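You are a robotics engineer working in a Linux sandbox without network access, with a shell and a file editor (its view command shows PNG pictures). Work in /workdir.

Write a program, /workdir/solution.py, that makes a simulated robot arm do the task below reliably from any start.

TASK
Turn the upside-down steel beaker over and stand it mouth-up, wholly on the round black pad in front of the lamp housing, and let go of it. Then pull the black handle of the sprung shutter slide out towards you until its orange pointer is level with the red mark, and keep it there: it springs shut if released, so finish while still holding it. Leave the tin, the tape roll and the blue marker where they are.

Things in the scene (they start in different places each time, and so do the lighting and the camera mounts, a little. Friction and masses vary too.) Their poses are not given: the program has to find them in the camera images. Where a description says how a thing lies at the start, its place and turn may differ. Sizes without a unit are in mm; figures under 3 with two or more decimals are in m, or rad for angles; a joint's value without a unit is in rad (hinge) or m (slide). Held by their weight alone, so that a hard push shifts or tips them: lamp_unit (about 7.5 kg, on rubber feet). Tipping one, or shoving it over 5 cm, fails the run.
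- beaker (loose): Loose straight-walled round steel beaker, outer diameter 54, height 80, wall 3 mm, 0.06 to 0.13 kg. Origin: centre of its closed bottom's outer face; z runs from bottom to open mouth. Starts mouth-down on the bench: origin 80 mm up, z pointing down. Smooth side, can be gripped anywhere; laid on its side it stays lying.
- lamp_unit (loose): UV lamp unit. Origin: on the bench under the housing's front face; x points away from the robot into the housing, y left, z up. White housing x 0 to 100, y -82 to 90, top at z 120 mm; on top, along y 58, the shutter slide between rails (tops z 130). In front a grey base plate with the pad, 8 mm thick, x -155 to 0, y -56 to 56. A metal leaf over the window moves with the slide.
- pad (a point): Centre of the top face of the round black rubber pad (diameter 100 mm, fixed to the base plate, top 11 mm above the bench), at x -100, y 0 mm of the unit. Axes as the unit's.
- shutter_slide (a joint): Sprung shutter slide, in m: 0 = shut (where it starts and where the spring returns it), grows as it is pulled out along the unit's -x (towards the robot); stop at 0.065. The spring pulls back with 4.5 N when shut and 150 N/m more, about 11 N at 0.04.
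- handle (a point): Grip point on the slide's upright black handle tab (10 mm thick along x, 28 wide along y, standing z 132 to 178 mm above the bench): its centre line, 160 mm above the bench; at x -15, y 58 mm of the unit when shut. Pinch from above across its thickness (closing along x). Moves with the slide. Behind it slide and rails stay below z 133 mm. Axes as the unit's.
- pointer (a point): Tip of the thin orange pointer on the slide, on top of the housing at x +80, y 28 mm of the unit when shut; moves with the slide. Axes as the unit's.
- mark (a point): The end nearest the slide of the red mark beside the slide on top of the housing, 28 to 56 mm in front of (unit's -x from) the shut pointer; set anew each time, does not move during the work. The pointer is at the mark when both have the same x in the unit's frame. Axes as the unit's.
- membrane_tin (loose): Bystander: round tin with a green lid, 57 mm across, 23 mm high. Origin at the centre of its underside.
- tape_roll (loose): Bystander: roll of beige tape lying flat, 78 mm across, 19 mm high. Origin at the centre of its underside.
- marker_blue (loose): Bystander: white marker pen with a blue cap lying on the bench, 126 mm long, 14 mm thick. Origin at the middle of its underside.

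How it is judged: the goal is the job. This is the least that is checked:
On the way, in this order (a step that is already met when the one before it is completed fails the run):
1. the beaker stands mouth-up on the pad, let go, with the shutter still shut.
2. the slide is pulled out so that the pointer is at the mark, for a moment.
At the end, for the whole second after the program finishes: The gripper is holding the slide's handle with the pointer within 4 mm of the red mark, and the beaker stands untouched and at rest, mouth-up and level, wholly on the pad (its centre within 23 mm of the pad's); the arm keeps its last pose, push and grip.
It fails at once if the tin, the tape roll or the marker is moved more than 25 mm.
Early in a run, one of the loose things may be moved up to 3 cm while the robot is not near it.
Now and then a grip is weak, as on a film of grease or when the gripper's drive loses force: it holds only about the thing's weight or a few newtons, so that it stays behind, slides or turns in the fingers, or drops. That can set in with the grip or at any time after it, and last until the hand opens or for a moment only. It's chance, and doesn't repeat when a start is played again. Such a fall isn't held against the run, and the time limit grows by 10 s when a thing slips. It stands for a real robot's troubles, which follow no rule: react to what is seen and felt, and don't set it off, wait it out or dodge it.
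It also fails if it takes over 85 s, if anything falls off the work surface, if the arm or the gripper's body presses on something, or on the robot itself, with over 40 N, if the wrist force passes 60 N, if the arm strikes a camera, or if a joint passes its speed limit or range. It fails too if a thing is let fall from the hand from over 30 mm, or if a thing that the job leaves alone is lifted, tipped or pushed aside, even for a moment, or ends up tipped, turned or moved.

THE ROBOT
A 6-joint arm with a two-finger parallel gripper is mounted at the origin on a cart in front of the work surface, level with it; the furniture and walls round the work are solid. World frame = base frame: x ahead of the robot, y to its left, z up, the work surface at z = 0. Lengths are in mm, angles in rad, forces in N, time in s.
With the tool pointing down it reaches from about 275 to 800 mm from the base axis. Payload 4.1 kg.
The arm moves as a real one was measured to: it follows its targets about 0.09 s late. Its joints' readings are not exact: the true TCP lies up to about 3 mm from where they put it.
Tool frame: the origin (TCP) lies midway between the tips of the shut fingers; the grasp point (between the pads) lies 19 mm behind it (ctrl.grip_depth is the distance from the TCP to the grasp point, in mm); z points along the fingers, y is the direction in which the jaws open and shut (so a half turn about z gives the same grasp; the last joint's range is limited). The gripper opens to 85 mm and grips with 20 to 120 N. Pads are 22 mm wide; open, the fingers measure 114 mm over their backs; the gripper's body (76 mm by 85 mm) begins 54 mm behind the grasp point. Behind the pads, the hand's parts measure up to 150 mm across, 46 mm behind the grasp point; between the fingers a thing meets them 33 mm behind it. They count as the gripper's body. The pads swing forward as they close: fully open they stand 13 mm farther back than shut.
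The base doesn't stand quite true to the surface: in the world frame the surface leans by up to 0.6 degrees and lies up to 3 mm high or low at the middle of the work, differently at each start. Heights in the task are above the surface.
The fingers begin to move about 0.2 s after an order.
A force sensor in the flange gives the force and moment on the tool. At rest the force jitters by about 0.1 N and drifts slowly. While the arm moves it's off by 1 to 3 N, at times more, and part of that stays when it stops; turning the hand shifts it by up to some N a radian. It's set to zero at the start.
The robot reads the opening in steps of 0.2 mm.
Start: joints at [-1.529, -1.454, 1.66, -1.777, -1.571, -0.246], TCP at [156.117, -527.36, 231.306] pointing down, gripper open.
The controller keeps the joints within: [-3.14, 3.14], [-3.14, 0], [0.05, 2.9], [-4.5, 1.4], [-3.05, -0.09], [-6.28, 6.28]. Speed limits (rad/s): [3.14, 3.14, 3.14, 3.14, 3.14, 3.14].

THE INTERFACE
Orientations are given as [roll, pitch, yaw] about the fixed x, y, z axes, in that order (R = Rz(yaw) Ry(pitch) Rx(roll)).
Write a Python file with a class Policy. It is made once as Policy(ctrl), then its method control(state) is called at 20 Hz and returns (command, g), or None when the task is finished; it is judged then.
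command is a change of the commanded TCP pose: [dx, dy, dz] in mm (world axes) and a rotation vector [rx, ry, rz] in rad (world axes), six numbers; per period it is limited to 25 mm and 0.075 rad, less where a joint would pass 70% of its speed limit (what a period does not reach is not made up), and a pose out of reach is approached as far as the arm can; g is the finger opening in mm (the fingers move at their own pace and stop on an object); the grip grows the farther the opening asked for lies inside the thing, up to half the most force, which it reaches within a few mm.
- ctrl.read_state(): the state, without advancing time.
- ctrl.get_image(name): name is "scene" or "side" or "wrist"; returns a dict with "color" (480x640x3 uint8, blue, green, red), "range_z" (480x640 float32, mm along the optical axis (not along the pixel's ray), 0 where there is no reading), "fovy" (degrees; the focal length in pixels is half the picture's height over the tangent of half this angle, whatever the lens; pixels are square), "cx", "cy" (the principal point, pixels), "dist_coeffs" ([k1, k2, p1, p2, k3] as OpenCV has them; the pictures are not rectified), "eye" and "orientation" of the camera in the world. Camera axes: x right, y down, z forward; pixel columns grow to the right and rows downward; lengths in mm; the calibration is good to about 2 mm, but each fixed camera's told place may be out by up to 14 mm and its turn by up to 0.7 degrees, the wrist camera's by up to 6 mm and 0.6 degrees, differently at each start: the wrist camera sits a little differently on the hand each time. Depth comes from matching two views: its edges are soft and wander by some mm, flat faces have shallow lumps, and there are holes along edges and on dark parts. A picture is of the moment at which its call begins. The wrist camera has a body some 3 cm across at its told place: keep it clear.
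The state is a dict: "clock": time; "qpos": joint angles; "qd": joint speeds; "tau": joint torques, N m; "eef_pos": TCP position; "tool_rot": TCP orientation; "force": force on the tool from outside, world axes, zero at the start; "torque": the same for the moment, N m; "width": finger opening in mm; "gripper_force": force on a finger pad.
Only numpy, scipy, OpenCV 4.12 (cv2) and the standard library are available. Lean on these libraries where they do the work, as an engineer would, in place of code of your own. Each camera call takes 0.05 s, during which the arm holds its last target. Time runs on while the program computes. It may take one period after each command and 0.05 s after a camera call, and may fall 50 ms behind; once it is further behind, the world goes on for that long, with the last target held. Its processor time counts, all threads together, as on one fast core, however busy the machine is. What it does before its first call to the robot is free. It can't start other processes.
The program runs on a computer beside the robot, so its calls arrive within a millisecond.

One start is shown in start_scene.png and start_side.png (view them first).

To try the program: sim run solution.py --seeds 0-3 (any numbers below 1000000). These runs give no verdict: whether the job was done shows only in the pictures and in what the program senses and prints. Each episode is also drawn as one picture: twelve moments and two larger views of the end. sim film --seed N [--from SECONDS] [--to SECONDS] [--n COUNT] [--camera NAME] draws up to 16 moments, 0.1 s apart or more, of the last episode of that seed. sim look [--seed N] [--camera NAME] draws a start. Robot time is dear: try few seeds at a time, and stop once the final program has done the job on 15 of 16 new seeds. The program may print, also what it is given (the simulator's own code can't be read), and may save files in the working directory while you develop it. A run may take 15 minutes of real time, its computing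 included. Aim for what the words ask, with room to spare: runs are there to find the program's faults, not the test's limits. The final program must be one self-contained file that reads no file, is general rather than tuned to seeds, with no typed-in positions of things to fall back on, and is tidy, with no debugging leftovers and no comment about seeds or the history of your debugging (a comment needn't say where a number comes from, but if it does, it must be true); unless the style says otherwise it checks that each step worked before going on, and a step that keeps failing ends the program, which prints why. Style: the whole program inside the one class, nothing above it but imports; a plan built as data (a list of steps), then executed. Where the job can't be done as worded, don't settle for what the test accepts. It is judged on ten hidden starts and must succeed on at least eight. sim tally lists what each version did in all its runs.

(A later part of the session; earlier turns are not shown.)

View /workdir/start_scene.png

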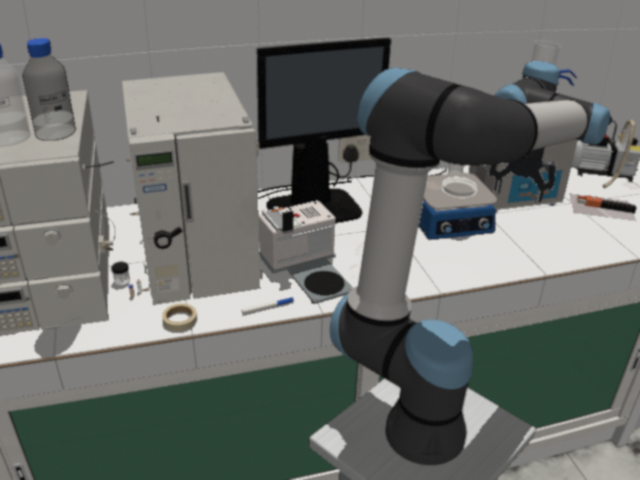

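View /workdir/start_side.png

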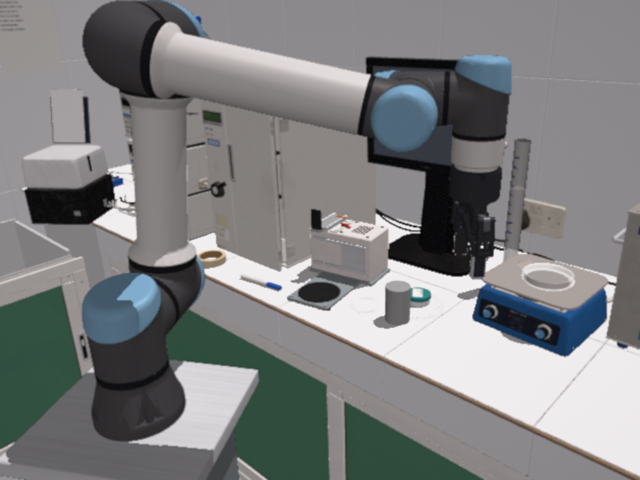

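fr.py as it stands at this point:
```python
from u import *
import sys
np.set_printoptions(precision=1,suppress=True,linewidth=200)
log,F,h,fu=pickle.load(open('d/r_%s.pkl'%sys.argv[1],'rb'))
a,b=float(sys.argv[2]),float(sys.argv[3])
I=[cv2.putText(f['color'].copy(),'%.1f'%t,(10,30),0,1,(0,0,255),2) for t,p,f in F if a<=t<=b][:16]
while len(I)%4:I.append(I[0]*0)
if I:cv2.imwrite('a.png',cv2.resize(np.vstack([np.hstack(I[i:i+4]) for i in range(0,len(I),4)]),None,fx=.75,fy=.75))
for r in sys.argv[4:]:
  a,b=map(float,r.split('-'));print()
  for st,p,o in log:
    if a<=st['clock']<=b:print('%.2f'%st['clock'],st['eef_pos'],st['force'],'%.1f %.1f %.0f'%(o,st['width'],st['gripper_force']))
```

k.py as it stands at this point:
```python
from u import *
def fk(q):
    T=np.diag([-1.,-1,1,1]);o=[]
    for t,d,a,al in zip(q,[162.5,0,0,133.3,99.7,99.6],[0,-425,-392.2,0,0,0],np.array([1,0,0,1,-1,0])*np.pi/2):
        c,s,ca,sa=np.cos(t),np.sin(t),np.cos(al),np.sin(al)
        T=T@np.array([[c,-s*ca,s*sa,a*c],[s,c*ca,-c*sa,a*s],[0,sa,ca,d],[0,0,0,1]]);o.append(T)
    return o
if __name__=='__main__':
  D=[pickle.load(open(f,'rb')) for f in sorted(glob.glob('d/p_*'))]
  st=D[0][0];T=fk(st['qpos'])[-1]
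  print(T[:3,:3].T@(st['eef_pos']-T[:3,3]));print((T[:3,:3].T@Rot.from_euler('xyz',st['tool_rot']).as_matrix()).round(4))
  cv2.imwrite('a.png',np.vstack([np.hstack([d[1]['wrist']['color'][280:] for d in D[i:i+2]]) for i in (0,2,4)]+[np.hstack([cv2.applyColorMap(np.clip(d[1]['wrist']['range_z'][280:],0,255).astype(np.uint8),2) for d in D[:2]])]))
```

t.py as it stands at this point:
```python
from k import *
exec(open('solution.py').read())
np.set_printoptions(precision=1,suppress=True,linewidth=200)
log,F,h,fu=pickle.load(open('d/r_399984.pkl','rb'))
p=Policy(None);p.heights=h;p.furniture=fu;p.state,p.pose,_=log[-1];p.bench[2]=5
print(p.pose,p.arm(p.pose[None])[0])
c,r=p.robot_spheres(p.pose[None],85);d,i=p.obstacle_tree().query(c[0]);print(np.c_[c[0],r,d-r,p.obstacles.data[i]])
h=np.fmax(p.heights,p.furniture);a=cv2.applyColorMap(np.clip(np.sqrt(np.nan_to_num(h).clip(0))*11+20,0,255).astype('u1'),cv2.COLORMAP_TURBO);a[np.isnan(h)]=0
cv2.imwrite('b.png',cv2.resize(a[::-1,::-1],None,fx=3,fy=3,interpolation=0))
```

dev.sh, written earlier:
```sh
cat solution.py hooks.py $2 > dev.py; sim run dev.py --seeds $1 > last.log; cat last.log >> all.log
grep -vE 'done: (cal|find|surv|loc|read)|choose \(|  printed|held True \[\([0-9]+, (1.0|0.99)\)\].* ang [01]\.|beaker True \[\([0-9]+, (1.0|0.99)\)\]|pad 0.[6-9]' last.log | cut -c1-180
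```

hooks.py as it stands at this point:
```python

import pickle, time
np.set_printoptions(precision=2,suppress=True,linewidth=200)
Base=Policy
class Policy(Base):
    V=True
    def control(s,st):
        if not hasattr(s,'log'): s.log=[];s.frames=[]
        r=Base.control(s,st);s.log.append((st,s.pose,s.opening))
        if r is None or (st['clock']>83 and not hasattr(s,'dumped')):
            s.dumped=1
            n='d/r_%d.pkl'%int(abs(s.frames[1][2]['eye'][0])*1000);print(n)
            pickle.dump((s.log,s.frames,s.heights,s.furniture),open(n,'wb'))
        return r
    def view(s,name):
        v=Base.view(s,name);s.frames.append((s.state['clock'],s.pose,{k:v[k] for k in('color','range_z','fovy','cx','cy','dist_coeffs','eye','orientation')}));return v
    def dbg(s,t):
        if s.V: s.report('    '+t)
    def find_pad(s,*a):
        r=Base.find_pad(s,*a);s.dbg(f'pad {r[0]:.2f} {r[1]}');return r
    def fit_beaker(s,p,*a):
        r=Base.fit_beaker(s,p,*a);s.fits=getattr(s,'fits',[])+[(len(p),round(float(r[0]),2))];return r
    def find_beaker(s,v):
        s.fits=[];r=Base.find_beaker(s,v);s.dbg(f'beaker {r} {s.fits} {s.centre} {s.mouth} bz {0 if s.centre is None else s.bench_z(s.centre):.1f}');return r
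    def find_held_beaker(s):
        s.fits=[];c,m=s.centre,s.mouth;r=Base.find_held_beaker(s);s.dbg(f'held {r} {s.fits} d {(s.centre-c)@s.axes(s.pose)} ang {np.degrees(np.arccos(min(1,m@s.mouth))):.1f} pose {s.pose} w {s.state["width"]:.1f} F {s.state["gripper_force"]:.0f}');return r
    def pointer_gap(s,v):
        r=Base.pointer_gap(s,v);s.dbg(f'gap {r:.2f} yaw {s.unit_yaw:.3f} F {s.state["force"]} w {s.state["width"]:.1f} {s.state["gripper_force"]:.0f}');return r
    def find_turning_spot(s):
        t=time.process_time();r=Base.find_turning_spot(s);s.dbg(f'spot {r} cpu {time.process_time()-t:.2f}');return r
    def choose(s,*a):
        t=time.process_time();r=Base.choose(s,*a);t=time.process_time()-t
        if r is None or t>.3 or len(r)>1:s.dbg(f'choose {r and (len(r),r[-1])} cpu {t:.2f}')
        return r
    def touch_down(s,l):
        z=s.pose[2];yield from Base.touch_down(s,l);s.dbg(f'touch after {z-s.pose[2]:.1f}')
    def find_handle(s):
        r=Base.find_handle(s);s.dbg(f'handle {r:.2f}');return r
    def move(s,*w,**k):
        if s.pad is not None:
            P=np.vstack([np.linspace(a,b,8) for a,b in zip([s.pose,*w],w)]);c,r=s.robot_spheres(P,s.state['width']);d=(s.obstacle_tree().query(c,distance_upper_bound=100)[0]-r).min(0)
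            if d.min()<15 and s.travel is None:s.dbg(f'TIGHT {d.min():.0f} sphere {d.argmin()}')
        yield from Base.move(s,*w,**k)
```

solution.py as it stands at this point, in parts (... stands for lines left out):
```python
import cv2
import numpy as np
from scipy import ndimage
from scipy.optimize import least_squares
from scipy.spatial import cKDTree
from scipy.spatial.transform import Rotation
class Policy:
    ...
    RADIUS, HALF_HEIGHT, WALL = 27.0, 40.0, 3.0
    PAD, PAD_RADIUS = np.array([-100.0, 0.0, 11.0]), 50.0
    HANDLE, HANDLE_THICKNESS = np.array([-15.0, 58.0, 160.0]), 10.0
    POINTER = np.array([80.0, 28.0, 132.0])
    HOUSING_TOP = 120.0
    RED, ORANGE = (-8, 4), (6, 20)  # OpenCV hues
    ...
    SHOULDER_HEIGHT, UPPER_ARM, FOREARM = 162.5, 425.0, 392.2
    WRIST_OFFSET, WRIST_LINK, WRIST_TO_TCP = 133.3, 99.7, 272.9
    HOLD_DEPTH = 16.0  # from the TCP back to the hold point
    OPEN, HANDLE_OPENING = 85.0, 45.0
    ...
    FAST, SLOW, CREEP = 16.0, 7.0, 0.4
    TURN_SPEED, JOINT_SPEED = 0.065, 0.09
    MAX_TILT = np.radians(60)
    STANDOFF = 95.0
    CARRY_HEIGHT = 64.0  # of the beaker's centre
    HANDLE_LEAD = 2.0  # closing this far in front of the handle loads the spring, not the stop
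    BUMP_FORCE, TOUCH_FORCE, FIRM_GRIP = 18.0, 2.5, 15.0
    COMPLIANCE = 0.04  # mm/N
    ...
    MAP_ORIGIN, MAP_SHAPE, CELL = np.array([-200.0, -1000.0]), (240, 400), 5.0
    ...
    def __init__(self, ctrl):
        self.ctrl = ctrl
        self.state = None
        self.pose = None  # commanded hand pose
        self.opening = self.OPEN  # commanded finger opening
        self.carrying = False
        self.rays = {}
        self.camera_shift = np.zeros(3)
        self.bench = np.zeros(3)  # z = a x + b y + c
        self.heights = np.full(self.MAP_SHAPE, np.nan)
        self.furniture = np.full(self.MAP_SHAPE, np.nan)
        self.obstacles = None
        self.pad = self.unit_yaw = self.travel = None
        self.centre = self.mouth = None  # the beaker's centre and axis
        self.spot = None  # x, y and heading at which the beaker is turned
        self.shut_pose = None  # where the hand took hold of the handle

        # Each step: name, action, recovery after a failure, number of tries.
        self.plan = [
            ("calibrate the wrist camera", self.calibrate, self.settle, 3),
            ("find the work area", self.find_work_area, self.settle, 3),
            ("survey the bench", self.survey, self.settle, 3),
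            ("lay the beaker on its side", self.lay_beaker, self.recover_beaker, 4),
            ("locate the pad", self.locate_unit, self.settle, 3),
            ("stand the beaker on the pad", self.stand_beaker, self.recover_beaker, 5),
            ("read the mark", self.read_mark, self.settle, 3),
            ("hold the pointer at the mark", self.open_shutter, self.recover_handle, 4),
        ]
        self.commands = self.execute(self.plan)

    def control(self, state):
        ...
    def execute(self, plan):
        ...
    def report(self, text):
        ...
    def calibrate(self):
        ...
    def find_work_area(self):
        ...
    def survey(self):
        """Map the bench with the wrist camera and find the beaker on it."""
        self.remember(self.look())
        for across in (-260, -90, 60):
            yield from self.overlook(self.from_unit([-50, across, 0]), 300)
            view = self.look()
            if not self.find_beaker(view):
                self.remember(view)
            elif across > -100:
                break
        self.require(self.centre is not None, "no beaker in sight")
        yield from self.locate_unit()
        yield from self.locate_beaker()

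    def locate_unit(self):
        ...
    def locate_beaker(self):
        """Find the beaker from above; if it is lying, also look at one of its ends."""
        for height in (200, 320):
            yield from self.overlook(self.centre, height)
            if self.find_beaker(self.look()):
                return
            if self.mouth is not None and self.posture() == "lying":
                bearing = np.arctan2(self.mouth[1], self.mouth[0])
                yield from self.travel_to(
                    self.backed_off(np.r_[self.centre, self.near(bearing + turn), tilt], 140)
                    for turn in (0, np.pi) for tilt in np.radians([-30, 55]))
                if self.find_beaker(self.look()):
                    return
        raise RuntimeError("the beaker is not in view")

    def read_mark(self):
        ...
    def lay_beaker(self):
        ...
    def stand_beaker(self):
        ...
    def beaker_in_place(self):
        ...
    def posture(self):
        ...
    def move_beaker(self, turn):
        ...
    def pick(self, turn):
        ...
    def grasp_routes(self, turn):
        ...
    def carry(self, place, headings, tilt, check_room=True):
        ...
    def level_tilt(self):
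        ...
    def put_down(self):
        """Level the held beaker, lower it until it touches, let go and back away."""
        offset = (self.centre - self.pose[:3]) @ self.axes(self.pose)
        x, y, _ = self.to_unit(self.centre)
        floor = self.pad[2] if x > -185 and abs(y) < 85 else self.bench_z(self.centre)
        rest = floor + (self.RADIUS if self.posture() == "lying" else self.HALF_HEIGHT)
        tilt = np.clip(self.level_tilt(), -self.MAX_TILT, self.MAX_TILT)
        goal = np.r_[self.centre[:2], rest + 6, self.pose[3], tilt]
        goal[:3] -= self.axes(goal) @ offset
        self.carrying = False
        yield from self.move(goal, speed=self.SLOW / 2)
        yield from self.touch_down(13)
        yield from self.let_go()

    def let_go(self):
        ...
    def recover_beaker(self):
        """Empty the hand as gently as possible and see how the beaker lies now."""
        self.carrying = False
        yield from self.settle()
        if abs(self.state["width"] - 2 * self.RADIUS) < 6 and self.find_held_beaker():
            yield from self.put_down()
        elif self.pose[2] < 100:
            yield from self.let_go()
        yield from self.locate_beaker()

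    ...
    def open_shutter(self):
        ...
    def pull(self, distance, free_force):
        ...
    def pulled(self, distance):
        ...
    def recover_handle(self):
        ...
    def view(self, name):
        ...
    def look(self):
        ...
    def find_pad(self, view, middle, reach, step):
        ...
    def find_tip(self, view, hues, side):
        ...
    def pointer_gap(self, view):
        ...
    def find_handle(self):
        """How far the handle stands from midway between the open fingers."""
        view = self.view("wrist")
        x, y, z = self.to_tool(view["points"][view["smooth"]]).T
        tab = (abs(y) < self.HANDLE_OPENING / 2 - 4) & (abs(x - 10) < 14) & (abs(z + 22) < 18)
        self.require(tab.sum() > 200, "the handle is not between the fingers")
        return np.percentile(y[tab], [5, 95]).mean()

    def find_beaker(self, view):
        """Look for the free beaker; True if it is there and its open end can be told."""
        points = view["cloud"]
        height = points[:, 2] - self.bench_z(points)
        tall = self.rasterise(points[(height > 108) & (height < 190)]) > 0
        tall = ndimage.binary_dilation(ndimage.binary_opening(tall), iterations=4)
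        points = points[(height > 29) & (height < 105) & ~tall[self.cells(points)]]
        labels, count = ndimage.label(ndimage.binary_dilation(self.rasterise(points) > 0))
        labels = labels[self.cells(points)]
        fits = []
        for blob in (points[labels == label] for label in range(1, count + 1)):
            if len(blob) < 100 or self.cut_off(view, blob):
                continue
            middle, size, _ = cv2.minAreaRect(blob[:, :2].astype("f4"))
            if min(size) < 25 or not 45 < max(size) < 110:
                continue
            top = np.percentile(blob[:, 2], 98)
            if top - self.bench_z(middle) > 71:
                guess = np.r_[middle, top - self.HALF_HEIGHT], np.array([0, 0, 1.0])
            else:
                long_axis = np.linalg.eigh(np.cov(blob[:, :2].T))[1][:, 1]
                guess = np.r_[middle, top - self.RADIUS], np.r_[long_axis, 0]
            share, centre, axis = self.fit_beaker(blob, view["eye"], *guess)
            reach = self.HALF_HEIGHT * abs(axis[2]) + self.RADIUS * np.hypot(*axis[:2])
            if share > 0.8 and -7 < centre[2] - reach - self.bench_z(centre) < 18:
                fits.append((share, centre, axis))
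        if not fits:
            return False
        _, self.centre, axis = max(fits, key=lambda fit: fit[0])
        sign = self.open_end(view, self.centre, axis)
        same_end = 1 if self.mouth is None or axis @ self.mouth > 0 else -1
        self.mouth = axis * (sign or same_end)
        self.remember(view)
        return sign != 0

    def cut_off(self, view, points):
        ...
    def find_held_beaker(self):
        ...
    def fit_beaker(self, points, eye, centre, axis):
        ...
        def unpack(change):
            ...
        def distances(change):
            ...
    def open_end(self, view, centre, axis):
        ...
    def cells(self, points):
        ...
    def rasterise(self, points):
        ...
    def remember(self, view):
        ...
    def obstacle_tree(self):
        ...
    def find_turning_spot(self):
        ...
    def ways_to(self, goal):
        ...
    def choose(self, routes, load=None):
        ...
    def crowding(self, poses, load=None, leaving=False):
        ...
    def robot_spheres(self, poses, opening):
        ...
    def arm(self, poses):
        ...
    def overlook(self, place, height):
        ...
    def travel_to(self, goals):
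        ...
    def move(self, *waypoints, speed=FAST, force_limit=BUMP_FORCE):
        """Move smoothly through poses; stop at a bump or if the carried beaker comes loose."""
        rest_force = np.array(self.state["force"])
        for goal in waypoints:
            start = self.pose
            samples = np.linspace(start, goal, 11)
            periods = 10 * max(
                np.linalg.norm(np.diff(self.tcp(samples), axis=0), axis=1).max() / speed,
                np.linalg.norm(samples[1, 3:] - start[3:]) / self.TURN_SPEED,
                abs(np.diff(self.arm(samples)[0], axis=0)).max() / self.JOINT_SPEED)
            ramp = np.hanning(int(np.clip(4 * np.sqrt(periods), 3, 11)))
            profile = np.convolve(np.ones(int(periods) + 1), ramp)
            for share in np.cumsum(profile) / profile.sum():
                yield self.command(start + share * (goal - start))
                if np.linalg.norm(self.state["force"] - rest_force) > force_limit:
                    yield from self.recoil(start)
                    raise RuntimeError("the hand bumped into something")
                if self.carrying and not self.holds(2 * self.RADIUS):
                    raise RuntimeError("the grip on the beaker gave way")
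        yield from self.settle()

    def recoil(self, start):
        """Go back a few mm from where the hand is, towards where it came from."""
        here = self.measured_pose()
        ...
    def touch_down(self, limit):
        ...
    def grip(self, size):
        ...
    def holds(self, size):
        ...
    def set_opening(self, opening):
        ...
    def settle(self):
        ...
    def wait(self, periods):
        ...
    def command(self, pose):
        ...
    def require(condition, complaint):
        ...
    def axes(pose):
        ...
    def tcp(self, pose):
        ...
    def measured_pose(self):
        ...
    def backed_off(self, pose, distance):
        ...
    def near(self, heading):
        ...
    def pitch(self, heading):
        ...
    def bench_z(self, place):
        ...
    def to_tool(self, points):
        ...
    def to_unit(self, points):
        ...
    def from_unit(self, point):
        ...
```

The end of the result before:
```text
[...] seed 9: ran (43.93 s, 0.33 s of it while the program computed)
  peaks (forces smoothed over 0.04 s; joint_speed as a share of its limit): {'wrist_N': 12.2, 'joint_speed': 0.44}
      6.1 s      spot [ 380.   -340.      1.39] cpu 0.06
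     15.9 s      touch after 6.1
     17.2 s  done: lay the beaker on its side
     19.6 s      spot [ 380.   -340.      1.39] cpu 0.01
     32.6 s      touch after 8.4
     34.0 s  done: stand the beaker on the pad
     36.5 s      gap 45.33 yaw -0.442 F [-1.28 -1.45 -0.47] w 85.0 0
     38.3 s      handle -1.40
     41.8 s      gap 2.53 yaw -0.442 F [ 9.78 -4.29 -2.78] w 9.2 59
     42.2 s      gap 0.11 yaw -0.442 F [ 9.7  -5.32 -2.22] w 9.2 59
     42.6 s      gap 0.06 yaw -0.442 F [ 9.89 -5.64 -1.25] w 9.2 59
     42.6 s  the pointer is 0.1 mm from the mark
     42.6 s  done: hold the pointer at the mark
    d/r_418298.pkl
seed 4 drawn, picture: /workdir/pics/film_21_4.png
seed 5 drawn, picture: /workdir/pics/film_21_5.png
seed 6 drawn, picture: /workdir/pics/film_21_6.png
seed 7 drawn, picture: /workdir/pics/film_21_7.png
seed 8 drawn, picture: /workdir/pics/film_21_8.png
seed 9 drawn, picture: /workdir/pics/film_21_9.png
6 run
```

```bash
cd /workdir; ls; sim tally; cat > ends.py <<'E'
import cv2,sys,numpy as np,re
fs=re.findall(r'seed (\d+) drawn, picture: (\S+)',''.join(open(f).read() for f in sys.argv[1:] or ['last.log']))
I=[cv2.putText(cv2.resize(cv2.imread(f)[675:],None,fx=.75,fy=.75),s,(460,40),0,1.2,(0,0,255),2) for s,f in fs]
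if len(I)%2:I.append(I[0]*0)
cv2.imwrite('e.png',np.vstack([np.hstack(I[i:i+2]) for i in range(0,len(I),2)]))
E
python3 ends.py; python3 fr.py 389719 0 0 10.2-13 | awk 'NR%2'
```

View /workdir/e.png

```text
a.png
all.log
b.png
c.png
d
dev.py
dev.sh
fr.py
hooks.py
k.py
last.log
off.py
pics
probe.py
solution.py
start_scene.png
start_side.png
t.py
u.py
version 1, probe.py: 6 runs, on seeds 0-5; peak wrist force 0 N, highest fall 0 mm, largest shift of a thing to be left alone 0 mm
version 2, probe.py: 4 runs, on seeds 0-3; peak wrist force 2 N, highest fall 0 mm, largest shift of a thing to be left alone 0 mm
version 3, dev.py: 1 runs, on seeds 0; peak wrist force 12 N, highest fall 0 mm, largest shift of a thing to be left alone 0 mm
version 4, dev.py: 4 runs, on seeds 1-4; peak wrist force 17 N, highest fall 0 mm, largest shift of a thing to be left alone 0 mm
version 5, dev.py: 6 runs, on seeds 4-9; peak wrist force 13 N, highest fall 0 mm, largest shift of a thing to be left alone 0 mm
The program as it stands hasn't run.

10.27 [ 281.3 -365.6   52.5] [ 1.1 -1.3  2. ] 62.0 85.0 0
10.37 [ 281.3 -365.6   52.5] [ 0.9 -1.4  2.1] 56.9 79.4 0
10.47 [ 281.3 -365.6   52.5] [ 1.  -1.4  2.2] 51.7 65.8 0
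10.57 [ 281.3 -365.6   52.5] [ 1.2 -1.6  2.2] 46.6 59.5 0
10.67 [ 281.3 -365.6   52.5] [ 1.1 -1.5  2.2] 44.0 54.4 0
10.77 [ 281.3 -365.7   52.8] [-0.8 -1.3  8.2] 44.0 51.9 62
10.87 [ 281.3 -365.7   52.8] [-0.6 -1.4  8.9] 44.0 51.9 62
10.97 [ 281.3 -365.8   52.7] [ 0.7 -1.9  2. ] 44.0 52.2 28
11.07 [ 281.3 -365.7   52.5] [ 0.7 -1.8  2.2] 44.0 52.5 3
11.17 [ 281.3 -365.7   52.5] [ 0.8 -1.6  2.2] 44.0 52.5 3
11.27 [ 281.3 -365.7   52.5] [ 0.6 -2.1  2.2] 44.0 52.5 3
11.42 [ 281.3 -365.6   52.6] [ 0.9 -1.7  1.7] 44.0 52.5 3
11.52 [ 281.3 -365.5   54.7] [ 1.7 -1.6  1.8] 44.0 52.5 2
11.62 [ 281.2 -365.8   58.3] [ 1.5 -2.   1.5] 44.0 51.3 70
11.72 [ 281.2 -365.8   59. ] [ 1.6 -1.9  1.5] 44.0 51.3 70
11.82 [ 281.2 -365.7   59.1] [ 1.6 -2.2  1. ] 44.0 51.3 70
11.92 [ 281.2 -365.7   58.8] [ 1.7 -2.1  1.7] 44.0 51.3 70
12.02 [ 281.2 -365.7   58.1] [ 1.2 -1.6  1.6] 44.0 51.3 70
12.12 [ 281.2 -365.7   57.3] [ 1.  -2.2  1.4] 44.0 51.3 70
12.22 [ 281.2 -365.7   56.5] [ 1.1 -2.2  1.4] 44.0 51.3 70
12.32 [ 281.2 -365.7   55.7] [ 1.3 -2.3  1.5] 44.0 51.3 70
12.42 [ 281.2 -365.8   55. ] [-1.  -3.2 10.4] 44.0 51.3 70
12.52 [ 281.2 -365.8   55.1] [ 0.4 -1.8  7. ] 85.0 51.3 70
12.62 [ 281.3 -365.7   55.1] [ 1.  -2.4  5.6] 85.0 51.3 70
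12.72 [ 281.3 -365.8   55. ] [ 1.6 -2.2  3.1] 85.0 57.3 0
12.82 [ 281.3 -365.8   55. ] [ 1.6 -2.3  3.1] 85.0 71.4 0
12.92 [ 281.2 -365.7   55. ] [ 1.5 -2.8  3.1] 85.0 84.2 0
```

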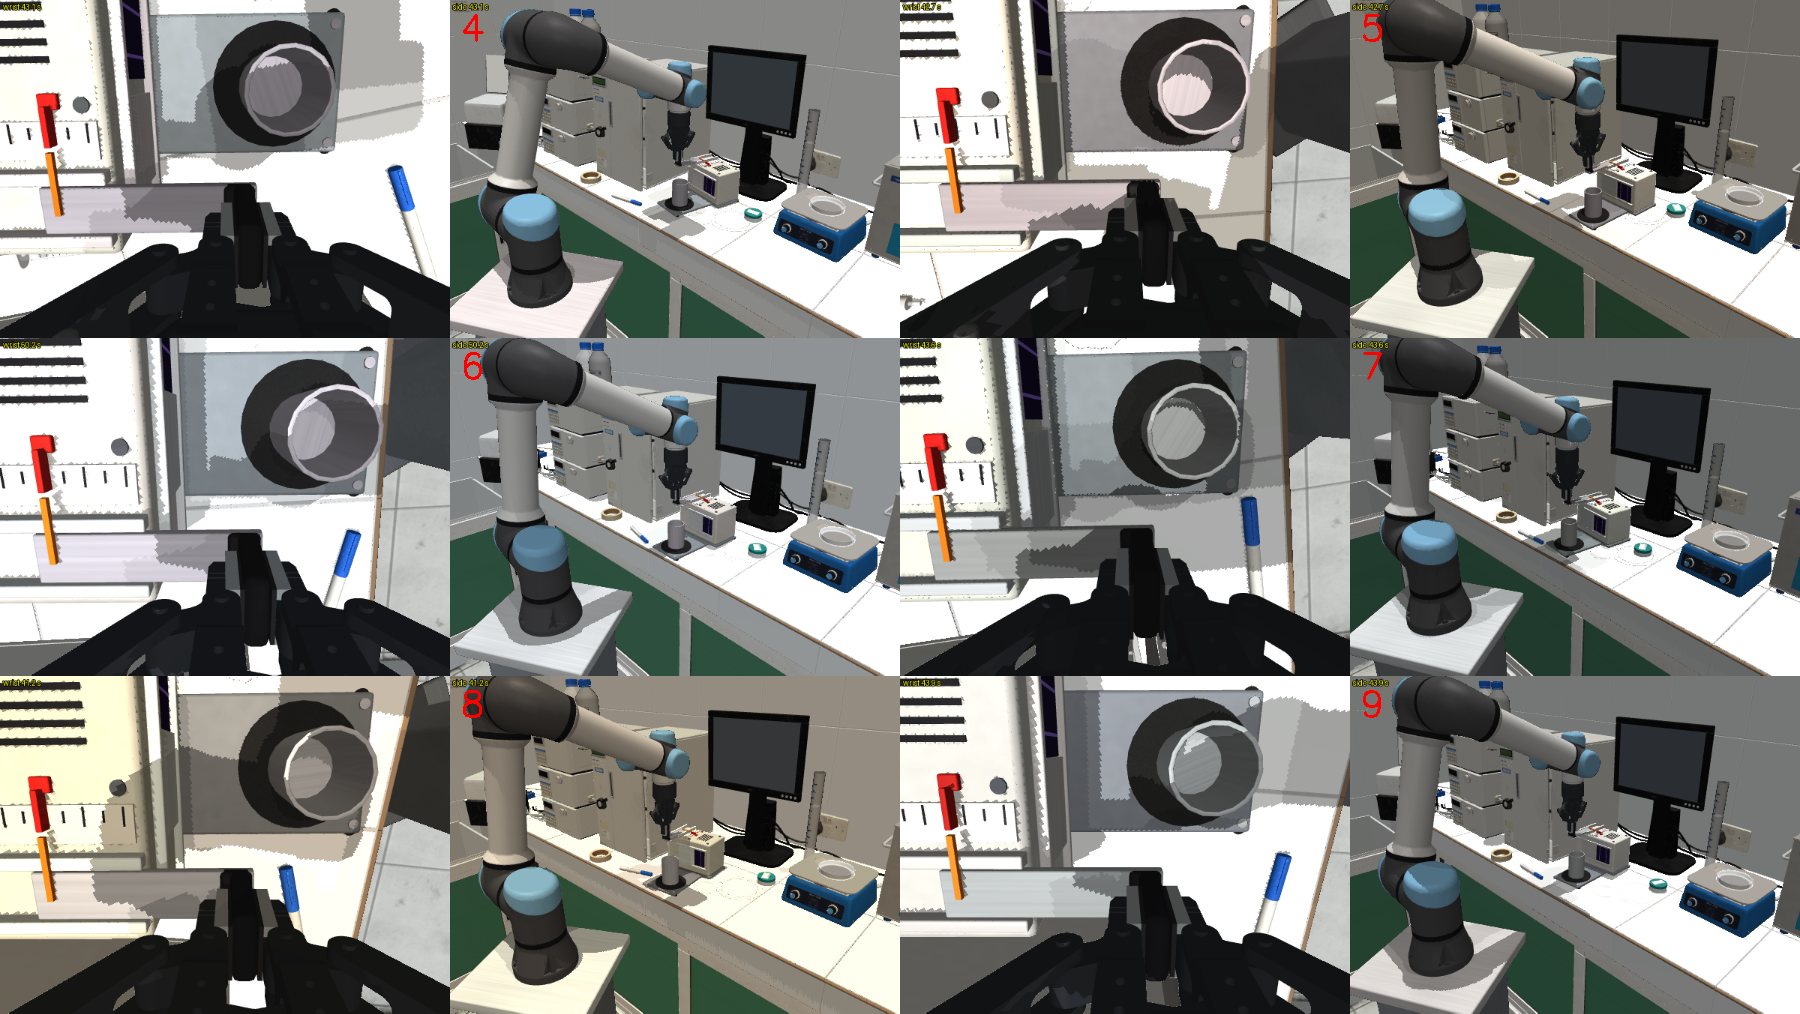

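```bash
cd /workdir; python3 - <<'E'
s=open('solution.py').read()
def rep(a,b):
    global s
    assert s.count(a)==1,a
    s=s.replace(a,b)
rep('''            elif across > -100:
''','''            if across > -100 and self.centre is not None:
''')
rep('''            self.find_beaker(self.look())
        yield from self.move(*route[:-1])''','''            self.require(self.find_beaker(self.look(), tell_ends=False), "the beaker has gone")
        yield from self.move(*route[:-1])''')
rep('''    def find_beaker(self, view):
        """Look for the free beaker; True if it is there and its open end can be told."""''','''    def find_beaker(self, view, tell_ends=True):
        """Look for the free beaker; True if it is seen and, if asked, which end is open."""''')
rep("        return sign != 0\n","        return sign != 0 or not tell_ends\n")
rep('''        self.carrying = False
        yield from self.settle()
        if abs(self.state["width"] - 2 * self.RADIUS) < 6 and self.find_held_beaker():
            yield from self.put_down()
        elif self.pose[2] < 100:
''','''        yield from self.settle()
        between_fingers = abs(self.state["width"] - 2 * self.RADIUS) < 6
        if self.carrying and between_fingers and self.find_held_beaker():
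            yield from self.put_down()
        elif self.opening < self.OPEN or np.linalg.norm(self.pose[:3] - self.centre) < 70:
''')
open('solution.py','w').write(s)
h=open('hooks.py').read().replace("def find_beaker(s,v):","def find_beaker(s,v,**k):").replace("Base.find_beaker(s,v)","Base.find_beaker(s,v,**k)")
open('hooks.py','w').write(h)
T='''
Dev=Policy
class Policy(Dev):
    left=None
    def control(s,st):
        r=Dev.control(s,st)
        if r is None: return r
        if s.left is None and s.centre is not None and (%s):
            s.left=%d;s.w=st['width']+%f;s.report('INJECT')
        if s.left:
            s.left-=1;return r[0],s.w
        return r
'''
for n,a in dict(a=("s.carrying and s.posture()=='down' and abs(s.pose[4])<.3",5,4),
 b=("s.carrying and s.posture()=='lying' and abs(s.pose[4])<.55",2,1.2),
 c=("s.carrying and s.posture()=='up' and np.linalg.norm((s.pose[:3]-s.pad)[:2])<88",5,4),
 d=("s.shut_pose is not None and np.linalg.norm(s.pose-s.shut_pose)>25",6,25)).items():
    open('inj_%s.py'%n,'w').write(T%a)
E
: > inj.log; i=10; for n in a b c d; do sh dev.sh $i inj_$n.py; cat last.log >> inj.log; i=$((i+1)); done; python3 ends.py inj.log
```

View /workdir/e.png

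```text
seed 10: ran (42.47 s, 0.37 s of it while the program computed)
  peaks (forces smoothed over 0.04 s; joint_speed as a share of its limit): {'wrist_N': 12.0, 'joint_speed': 0.49}
      6.0 s      spot [ 300.   -460.      0.87] cpu 0.09
     10.8 s      held True [(2212, 0.97)] d [0.08 0.03 1.05] ang 0.1 pose [ 405.86 -410.66   79.75   -2.27   -0.79] w 52.9 F 63
     13.0 s  INJECT
     13.3 s  could not lay the beaker on its side: the grip on the beaker gave way
     13.5 s      held False [(1564, 0.58), (1564, 0.58), (1564, 0.36), (1564, 0.16), (1564, 0.36), (1564, 0.58), (1564, 0.53)] d [0. 0. 0.] ang 0.0 pose [ 305.78 -453.14   74.31   
     15.5 s      beaker False [(2283, 1.0)] [ 317.62 -442.61   29.8 ] [-0.71 -0.7  -0.01] bz 3.5
     16.7 s  done: lay the beaker on its side
     18.6 s      spot [ 300.   -460.      0.88] cpu 0.01
     20.6 s      beaker True [(805, 1.0), (2330, 0.29)] [ 316.56 -442.98   29.36] [-0.73 -0.68 -0.  ] bz 3.1
     31.0 s      touch after 5.0
     32.4 s  done: stand the beaker on the pad
     35.0 s      gap 46.44 yaw -0.696 F [0.63 1.29 0.64] w 85.0 0
     36.8 s      handle 0.16
     40.2 s      gap 2.08 yaw -0.696 F [ 9.47 -6.76 -0.4 ] w 9.4 59
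     40.6 s      gap 0.15 yaw -0.696 F [ 9.89 -7.25  0.06] w 9.4 59
     41.0 s      gap -0.01 yaw -0.696 F [ 9.46 -7.27  0.04] w 9.4 59
     41.0 s  the pointer is 0.0 mm from the mark
     41.0 s  done: hold the pointer at the mark
    d/r_423107.pkl
seed 10 drawn, picture: /workdir/pics/film_22_10.png
1 run
seed 11: ran (52.04 s, 0.54 s of it while the program computed)
  peaks (forces smoothed over 0.04 s; joint_speed as a share of its limit): {'wrist_N': 14.82, 'joint_speed': 0.45}
      3.4 s      beaker False [] [ 452.39 -421.98   39.49] [-0.   -0.01 -1.  ] bz -0.7
      6.3 s      spot [ 340.   -420.      1.09] cpu 0.21
     17.0 s      touch after 7.4
     18.4 s  done: lay the beaker on its side
     20.1 s      spot [ 340.   -420.      1.08] cpu 0.02
     24.9 s  could not stand the beaker on the pad: no firm grip (55 mm, 6 N)
     27.8 s      beaker False [(2369, 1.0)] [ 340.99 -418.25   25.4 ] [-0.44 -0.9  -0.01] bz -0.7
     29.1 s      spot [ 340.   -420.      1.08] cpu 0.02
     34.3 s  INJECT
     40.2 s      touch after 5.7
     41.5 s  done: stand the beaker on the pad
     44.3 s      gap 55.34 yaw -0.750 F [-1.87  1.07  0.84] w 85.0 0
     46.2 s      handle -0.92
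     49.8 s      gap 2.39 yaw -0.750 F [ 7.88 -7.56 -6.46] w 9.4 58
     50.2 s      gap 0.26 yaw -0.750 F [ 8.74 -8.12 -4.34] w 9.4 59
     50.6 s      gap 0.10 yaw -0.750 F [ 8.34 -8.34 -2.43] w 9.4 59
     50.6 s  the pointer is 0.1 mm from the mark
     50.6 s  done: hold the pointer at the mark
    d/r_433997.pkl
seed 11 drawn, picture: /workdir/pics/film_23_11.png
1 run
seed 12: ran (53.82 s, 0.62 s of it while the program computed)
  peaks (forces smoothed over 0.04 s; joint_speed as a share of its limit): {'wrist_N': 15.05, 'joint_speed': 0.51}
      6.0 s      spot [ 360.   -380.      1.41] cpu 0.09
     16.2 s      touch after 7.3
     16.7 s      TIGHT 12 sphere 15
     17.6 s  done: lay the beaker on its side
     19.7 s      spot [ 340.   -400.      1.41] cpu 0.05
     30.4 s  INJECT
     30.7 s  could not stand the beaker on the pad: the grip on the beaker gave way
     30.9 s      held True [(2166, 1.0)] d [ 4.46 -0.29 11.64] ang 8.1 pose [ 413.04 -238.64   86.81   -4.47   -0.79] w 57.3 F 0
     32.1 s      touch after 3.4
     36.4 s      spot [ 360.   -380.      1.41] cpu 0.09
     43.3 s      touch after 0.2
     44.6 s  done: stand the beaker on the pad
     46.2 s      gap 53.44 yaw -0.687 F [-1.2   0.8  -0.22] w 85.0 0
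     48.0 s      handle 2.07
     51.6 s      gap 2.53 yaw -0.687 F [ 8.46 -7.87 -7.36] w 9.4 58
     52.0 s      gap 0.13 yaw -0.687 F [ 9.1  -7.92 -4.49] w 9.4 59
     52.4 s      gap 0.13 yaw -0.687 F [ 9.3  -8.03 -2.33] w 9.4 59
     52.4 s  the pointer is 0.1 mm from the mark
     52.4 s  done: hold the pointer at the mark
    d/r_407504.pkl
seed 12 drawn, picture: /workdir/pics/film_24_12.png
1 run
seed 13: ran (58.32 s, 0.42 s of it while the program computed)
  peaks (forces smoothed over 0.04 s; joint_speed as a share of its limit): {'wrist_N': 13.33, 'joint_speed': 0.45}
      3.5 s      TIGHT 14 sphere 0
      4.7 s      TIGHT 14 sphere 0
      6.1 s      spot [ 400.   -320.      1.45] cpu 0.06
     15.8 s      touch after 6.2
     17.2 s  done: lay the beaker on its side
     17.2 s      TIGHT 15 sphere 19
     19.7 s      spot [ 400.   -320.      1.45] cpu 0.03
     24.3 s  could not stand the beaker on the pad: no firm grip (55 mm, 14 N)
     27.3 s      beaker False [(2490, 1.0)] [ 399.04 -317.78   27.41] [-0.12 -0.99 -0.01] bz 0.9
     28.6 s      spot [ 400.   -320.      1.45] cpu 0.03
     38.7 s      touch after 4.8
     40.1 s  done: stand the beaker on the pad
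     40.1 s      choose None cpu 0.03
     40.1 s      TIGHT 9 sphere 15
     43.1 s      gap 53.71 yaw -0.647 F [1.84 1.87 0.14] w 85.0 0
     45.3 s      handle -3.26
     47.4 s  INJECT
     47.8 s  could not hold the pointer at the mark: the grip on the handle gave way
     50.6 s      gap 53.79 yaw -0.645 F [ 1.68  1.95 -0.05] w 45.1 0
     52.4 s      handle -2.11
     56.1 s      gap 2.78 yaw -0.645 F [12.47 -5.01 -0.52] w 9.4 59
     56.5 s      gap 0.07 yaw -0.645 F [12.45 -5.36 -0.62] w 9.4 59
     56.9 s      gap 0.04 yaw -0.645 F [12.35 -5.75 -0.5 ] w 9.4 59
     56.9 s  the pointer is 0.0 mm from the mark
     56.9 s  done: hold the pointer at the mark
    d/r_410139.pkl
seed 13 drawn, picture: /workdir/pics/film_25_13.png
1 run
```

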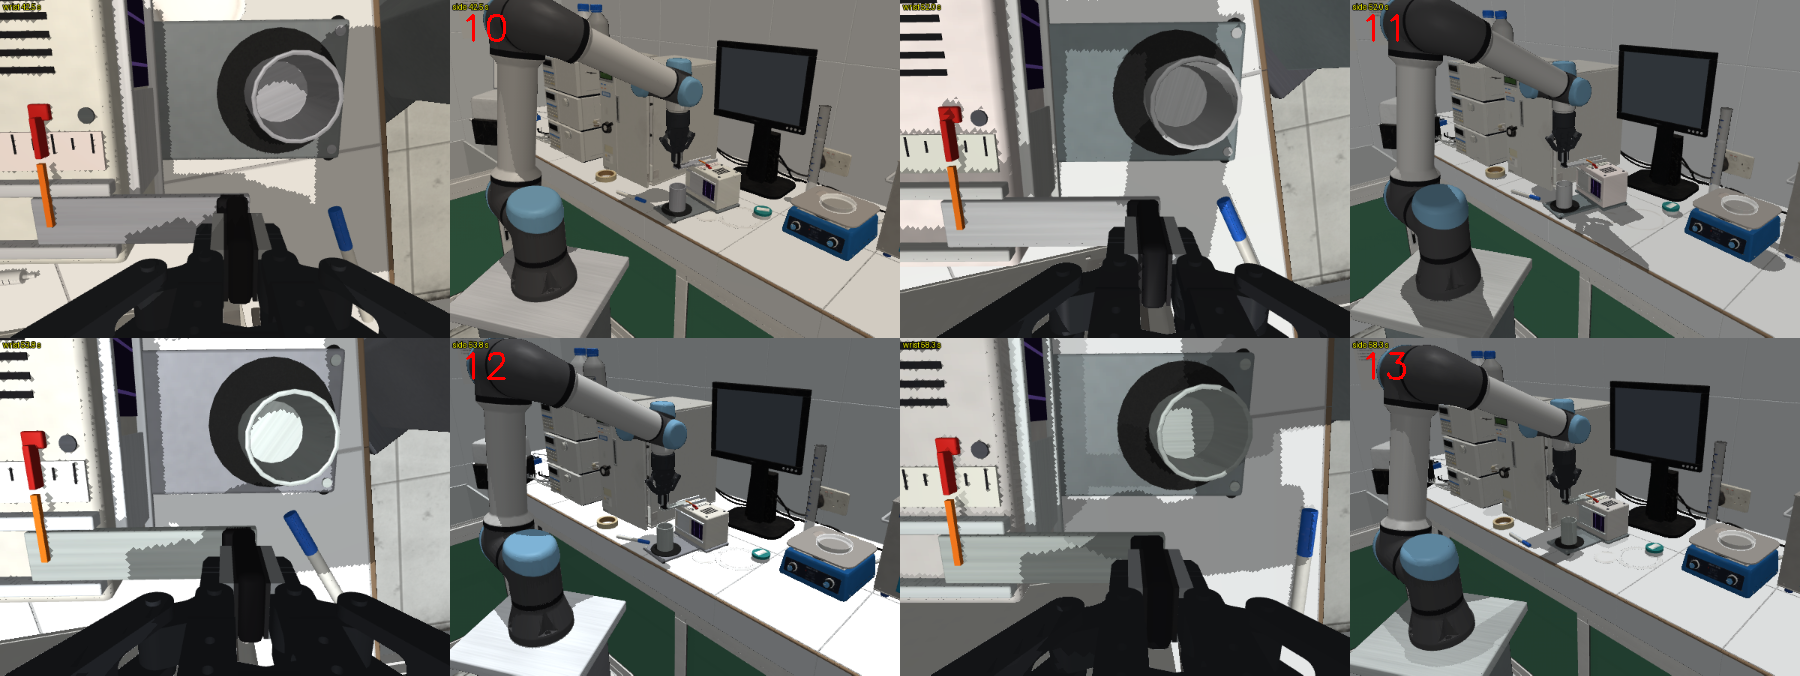

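```bash
cd /workdir; python3 fr.py 433997 0 0 24.3-25.4; python3 fr.py 410139 0 0 23.7-24.8; python3 fr.py 407504 0 0 42.6-43.7; sed -n '/^seed 12: ran/,/drawn/p' inj.log | sed -n '/INJECT/,/done: stand/p' | cut -c1-170; sed -n '/^seed 13: ran/,/drawn/p' inj.log | grep -E 'pad|choose|TIGHT|held'| cut -c1-150; cat > t.py <<'E'
from k import *
log,F,h,fu=pickle.load(open('d/r_410139.pkl','rb'))
O=[]
for h in(h,fu):
  a=cv2.applyColorMap(np.clip(np.sqrt(np.nan_to_num(h).clip(0))*11+20,0,255).astype('u1'),cv2.COLORMAP_TURBO);a[np.isnan(h)]=0;O.append(a[::-1,::-1][20:170,170:350])
cv2.imwrite('b.png',cv2.resize(np.hstack(O),None,fx=5,fy=5,interpolation=0))
E
python3 t.py; sim tally | tail -6
```

View /workdir/b.png

```text

24.33 [ 337.5 -427.3   13.5] [-2.2 -1.8 -1.9] 51.7 65.8 0
24.38 [ 337.5 -427.3   13.5] [-2.1 -1.6 -1.6] 49.1 62.2 0
24.43 [ 337.5 -427.3   13.5] [-2.2 -1.5 -1.5] 46.6 59.5 0
24.48 [ 337.5 -427.3   13.5] [-2.3 -1.5 -1.6] 44.0 57.0 0
24.53 [ 337.5 -427.3   13.6] [-3.3 -1.7  1.7] 44.0 54.6 14
24.58 [ 337.5 -427.4   13.9] [-3.1 -1.6  3.6] 44.0 53.2 62
24.63 [ 337.5 -427.4   13.9] [-3.  -1.8  4. ] 44.0 53.2 62
24.68 [ 337.5 -427.4   13.9] [-2.9 -2.   4.2] 44.0 53.2 62
24.73 [ 337.5 -427.4   13.8] [-3.1 -2.   0.4] 44.0 53.2 63
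24.78 [ 337.5 -427.4   13.8] [-2.9 -1.9  2.7] 44.0 53.2 63
24.83 [ 337.5 -427.4   13.7] [-2.2 -1.8 -2.3] 44.0 54.6 15
24.88 [ 337.5 -427.3   13.6] [-2.3 -1.9 -1.8] 44.0 54.9 6
24.93 [ 337.5 -427.3   13.6] [-2.  -2.1 -1.5] 44.0 54.9 6
24.98 [ 337.5 -427.3   13.6] [-2.  -1.7 -1.6] 44.0 54.9 6
25.03 [ 337.5 -427.3   13.5] [-2.1 -1.8 -1.9] 44.0 54.9 6
25.08 [ 337.5 -427.3   13.6] [-2.1 -1.7 -1.6] 44.0 54.9 6
25.13 [ 337.5 -427.3   13.6] [-2.1 -1.7 -1.8] 85.0 54.9 6
25.18 [ 337.5 -427.3   13.6] [-2.2 -1.9 -1.6] 85.0 54.9 6
25.23 [ 337.5 -427.3   13.6] [-2.  -1.8 -1.6] 85.0 54.9 6
25.28 [ 337.5 -427.3   13.6] [-2.1 -2.1 -1.8] 85.0 54.9 6
25.33 [ 337.5 -427.3   13.6] [-2.  -2.  -1.6] 85.0 54.9 6
25.38 [ 337.5 -427.3   13.5] [-2.1 -1.9 -2. ] 85.0 60.7 0

23.73 [ 398.9 -327.2   15.6] [ 0.4 -1.9 -0.4] 49.1 62.2 0
23.78 [ 398.9 -327.2   15.6] [ 0.3 -1.9 -0.6] 46.6 59.5 0
23.83 [ 398.9 -327.2   15.6] [ 0.2 -1.8 -0.2] 44.0 57.0 0
23.88 [ 398.9 -327.2   15.7] [-0.4 -2.3  2.4] 44.0 54.6 14
23.93 [ 398.9 -327.3   15.9] [-0.8 -2.4  4.9] 44.0 53.4 62
23.98 [ 398.9 -327.3   15.9] [-0.7 -2.5  5.1] 44.0 53.4 62
24.03 [ 398.9 -327.3   15.9] [-0.7 -2.5  5. ] 44.0 53.4 62
24.08 [ 398.9 -327.3   15.9] [-0.8 -2.4  5.1] 44.0 53.4 62
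24.13 [ 398.9 -327.3   15.9] [-0.7 -2.6  4.9] 44.0 53.4 62
24.18 [ 398.9 -327.3   15.8] [ 0.1 -2.2  0.2] 44.0 54.4 21
24.23 [ 398.9 -327.2   15.7] [ 0.2 -1.7  0.6] 44.0 54.6 15
24.28 [ 398.9 -327.2   15.7] [-0.2 -1.9  0.6] 44.0 54.6 14
24.33 [ 398.9 -327.2   15.7] [-0.1 -2.   0.8] 44.0 54.6 14
24.38 [ 398.9 -327.2   15.7] [-0.2 -2.   0.8] 44.0 54.6 14
24.43 [ 398.9 -327.2   15.7] [ 0.  -2.1  0.7] 44.0 54.6 14
24.48 [ 398.9 -327.2   15.7] [ 0.1 -2.2  0.9] 85.0 54.6 14
24.53 [ 398.9 -327.2   15.7] [ 0.1 -2.1  0.6] 85.0 54.6 14
24.58 [ 398.9 -327.2   15.7] [-0.2 -2.2  0.8] 85.0 54.6 14
24.63 [ 398.9 -327.2   15.7] [ 0.1 -2.2  0.7] 85.0 54.6 14
24.68 [ 398.9 -327.2   15.7] [-0.4 -2.   0.8] 85.0 54.6 14
24.73 [ 398.9 -327.2   15.6] [-0.4 -1.7 -0.4] 85.0 60.5 0
24.78 [ 398.9 -327.2   15.6] [-0.6 -1.5 -0.7] 85.0 67.5 0

42.61 [ 432.5 -193.4   63.7] [0.2 1.4 0. ] 44.0 58.5 60
42.66 [ 432.5 -193.4   63.7] [0.1 1.3 0. ] 44.0 58.5 60
42.71 [ 432.5 -193.4   63.3] [ 0.1  1.2 -0. ] 44.0 58.5 60
42.76 [ 432.6 -193.5   62.1] [-0.7  0.9  0. ] 44.0 58.5 60
42.81 [ 432.6 -193.5   60.3] [-0.6  1.5 -0.8] 44.0 58.5 60
42.86 [ 432.5 -193.4   58.4] [ 0.5  1.5 -1.7] 44.0 58.5 60
42.91 [ 432.4 -193.4   57.2] [ 0.9  1.2 -1.7] 44.0 58.5 60
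42.96 [ 432.4 -193.4   56.7] [ 0.6  1.4 -1.5] 44.0 58.5 60
43.01 [ 432.4 -193.4   56.7] [ 0.5  1.3 -0.6] 44.0 58.5 60
43.06 [ 432.5 -193.4   56.7] [ 0.5  1.2 -0.3] 44.0 58.5 60
43.11 [ 432.5 -193.4   56.7] [ 0.5  1.3 -0.9] 44.0 58.5 60
43.16 [ 432.5 -193.4   56.7] [ 0.4  1.2 -0.4] 44.0 58.5 60
43.21 [ 432.5 -193.4   56.5] [0.1 1.7 2. ] 44.0 58.5 61
43.26 [ 432.6 -193.5   56.3] [0.5 2.5 4.9] 85.0 58.5 61
43.31 [ 432.6 -193.5   56.5] [0.7 1.9 1.9] 85.0 58.5 61
43.36 [ 432.6 -193.4   56.5] [0.7 1.6 0.7] 85.0 58.5 60
43.41 [ 432.6 -193.4   56.6] [0.5 1.5 0.6] 85.0 58.5 60
43.46 [ 432.5 -193.4   56.6] [0.7 1.1 0.4] 85.0 58.5 60
43.51 [ 432.5 -193.4   56.5] [ 0.7  1.1 -0.4] 85.0 64.3 0
43.56 [ 432.5 -193.4   56.5] [ 1.7  3.3 -1.7] 85.0 71.4 0
43.61 [ 432.5 -193.4   56.5] [ 0.7  1.1 -0.3] 85.0 78.0 0
43.66 [ 432.5 -193.4   56.5] [ 0.9  1.2 -0. ] 85.0 84.2 0
     30.4 s  INJECT
     30.7 s  could not stand the beaker on the pad: the grip on the beaker gave way
     30.9 s      held True [(2166, 1.0)] d [ 4.46 -0.29 11.64] ang 8.1 pose [ 413.04 -238.64   86.81   -4.47   -0.79] w 57.3 F 0
     32.1 s      touch after 3.4
     33.5 s      choose (2, array([ 414.34, -243.96,  200.  ,   -2.26,    0.  ])) cpu 0.00
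     36.4 s      beaker True [(147, 1.0)] [ 407.44 -255.67   48.22] [-0.18 -0.26  0.95] bz 2.9
     36.4 s      spot [ 360.   -380.      1.41] cpu 0.09
     36.4 s      choose (2, array([ 404.97, -259.13,   61.02,   -3.04,    0.  ])) cpu 0.03
     37.9 s      beaker True [(662, 1.0)] [ 406.95 -255.44   48.57] [-0.2  -0.26  0.94] bz 2.8
     37.9 s      choose (2, array([ 404.27, -258.96,   61.19,   -3.04,    0.  ])) cpu 0.05
     41.2 s      held True [(1145, 1.0)] d [0.9  1.23 0.26] ang 1.4 pose [ 404.27 -258.96   75.19   -3.04    0.  ] w 58.5 F 60
     42.5 s      held True [(1164, 1.0)] d [ 0.01  0.04 -0.06] ang 0.6 pose [ 436.21 -194.05   79.32   -3.3     0.24] w 58.5 F 60
     43.3 s      touch after 0.2
     44.6 s      beaker True [(221, 1.0)] [ 437.61 -184.08   53.16] [-0.01  0.    1.  ] bz 2.4
     44.6 s  done: stand the beaker on the pad
      0.1 s      pad 0.91 [ 472.5 -170. ]
      0.1 s      pad 0.91 [ 457.5 -167.5]
      3.5 s      TIGHT 14 sphere 0
      4.7 s      pad 0.90 [ 488.5 -183. ]
      4.7 s      TIGHT 14 sphere 0
      6.1 s      choose (2, array([ 420.57, -297.86,   59.9 ,   -1.69,   -0.79])) cpu 0.02
      7.6 s      choose (2, array([ 420.47, -298.18,   59.76,   -1.69,   -0.79])) cpu 0.04
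     11.0 s      held True [(2266, 1.0)] d [-0.45  0.1   0.76] ang 0.3 pose [ 420.47 -298.18   77.45   -1.69   -0.79] w 53.2 F 63
     11.8 s      held True [(2277, 1.0)] d [-0.01  0.01 -0.09] ang 0.1 pose [ 400.04 -320.78   83.84   -1.69   -0.79] w 53.2 F 63
     13.8 s      held True [(2284, 1.0)] d [-0.18  0.03  0.19] ang 0.1 pose [ 402.46 -301.05   59.36   -1.69    0.78] w 53.2 F 63
     17.2 s      choose (2, array([ 564.49, -190.11,  255.  ,   -2.22,    0.  ])) cpu 0.03
     17.2 s      TIGHT 15 sphere 19
     19.7 s      pad 0.90 [ 487.5 -183. ]
     19.7 s  done: locate the pad
     19.7 s      choose (2, array([ 397.94, -338.29,   27.56,   -1.69,   -0.79])) cpu 0.03
     19.7 s      choose (2, array([ 397.94, -338.29,   27.56,   -1.69,   -0.79])) cpu 0.00
     21.5 s      choose (2, array([ 397.5 , -338.39,   26.9 ,   -1.69,   -0.79])) cpu 0.02
     24.3 s  could not stand the beaker on the pad: no firm grip (55 mm, 14 N)
     28.6 s      choose (2, array([ 396.48, -338.43,   26.81,   -1.69,   -0.79])) cpu 0.03
     28.6 s      choose (2, array([ 396.48, -338.43,   26.81,   -1.69,   -0.79])) cpu 0.00
     29.5 s      choose (2, array([ 396.78, -337.8 ,   26.95,   -1.69,   -0.79])) cpu 0.03
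     33.0 s      held True [(1205, 1.0)] d [-0.25 -0.23 -0.21] ang 0.4 pose [ 396.78 -337.8    58.5    -1.69   -0.79] w 53.2 F 63
     33.4 s      held True [(1215, 1.0)] d [ 0.08  0.15 -0.07] ang 0.1 pose [ 397.45 -338.79   64.26   -1.69   -0.78] w 53.2 F 63
     35.4 s      held True [(1232, 1.0)] d [-0.34  0.1  -0.1 ] ang 0.4 pose [ 399.87 -320.3    83.41   -1.69    0.79] w 53.2 F 63
     37.4 s      held True [(1254, 1.0)] d [-0.   -0.13  0.11] ang 0.4 pose [ 487.82 -183.38   83.85   -0.91    0.8 ] w 53.2 F 63
     40.1 s  done: stand the beaker on the pad
     40.1 s      choose None cpu 0.03
     40.1 s      choose (2, array([ 563.48, -190.21,  315.  ,   -2.22,    0.  ])) cpu 0.01
     40.1 s      TIGHT 9 sphere 15
     43.1 s      pad 0.73 [ 486.5 -182. ]
     50.6 s      pad 0.68 [ 487.5 -183. ]
version 5, dev.py: 6 runs, on seeds 4-9; peak wrist force 13 N, highest fall 0 mm, largest shift of a thing to be left alone 0 mm
version 6, dev.py: 1 runs, on seeds 10; peak wrist force 12 N, highest fall 25 mm, largest shift of a thing to be left alone 0 mm
version 7, dev.py: 1 runs, on seeds 11; peak wrist force 15 N, highest fall 0 mm, largest shift of a thing to be left alone 0 mm
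version 8, dev.py: 1 runs, on seeds 12; peak wrist force 15 N, highest fall 8 mm, largest shift of a thing to be left alone 0 mm
version 9, dev.py: 1 runs, on seeds 13; peak wrist force 13 N, highest fall 0 mm, largest shift of a thing to be left alone 0 mm
The program as it stands hasn't run.
```

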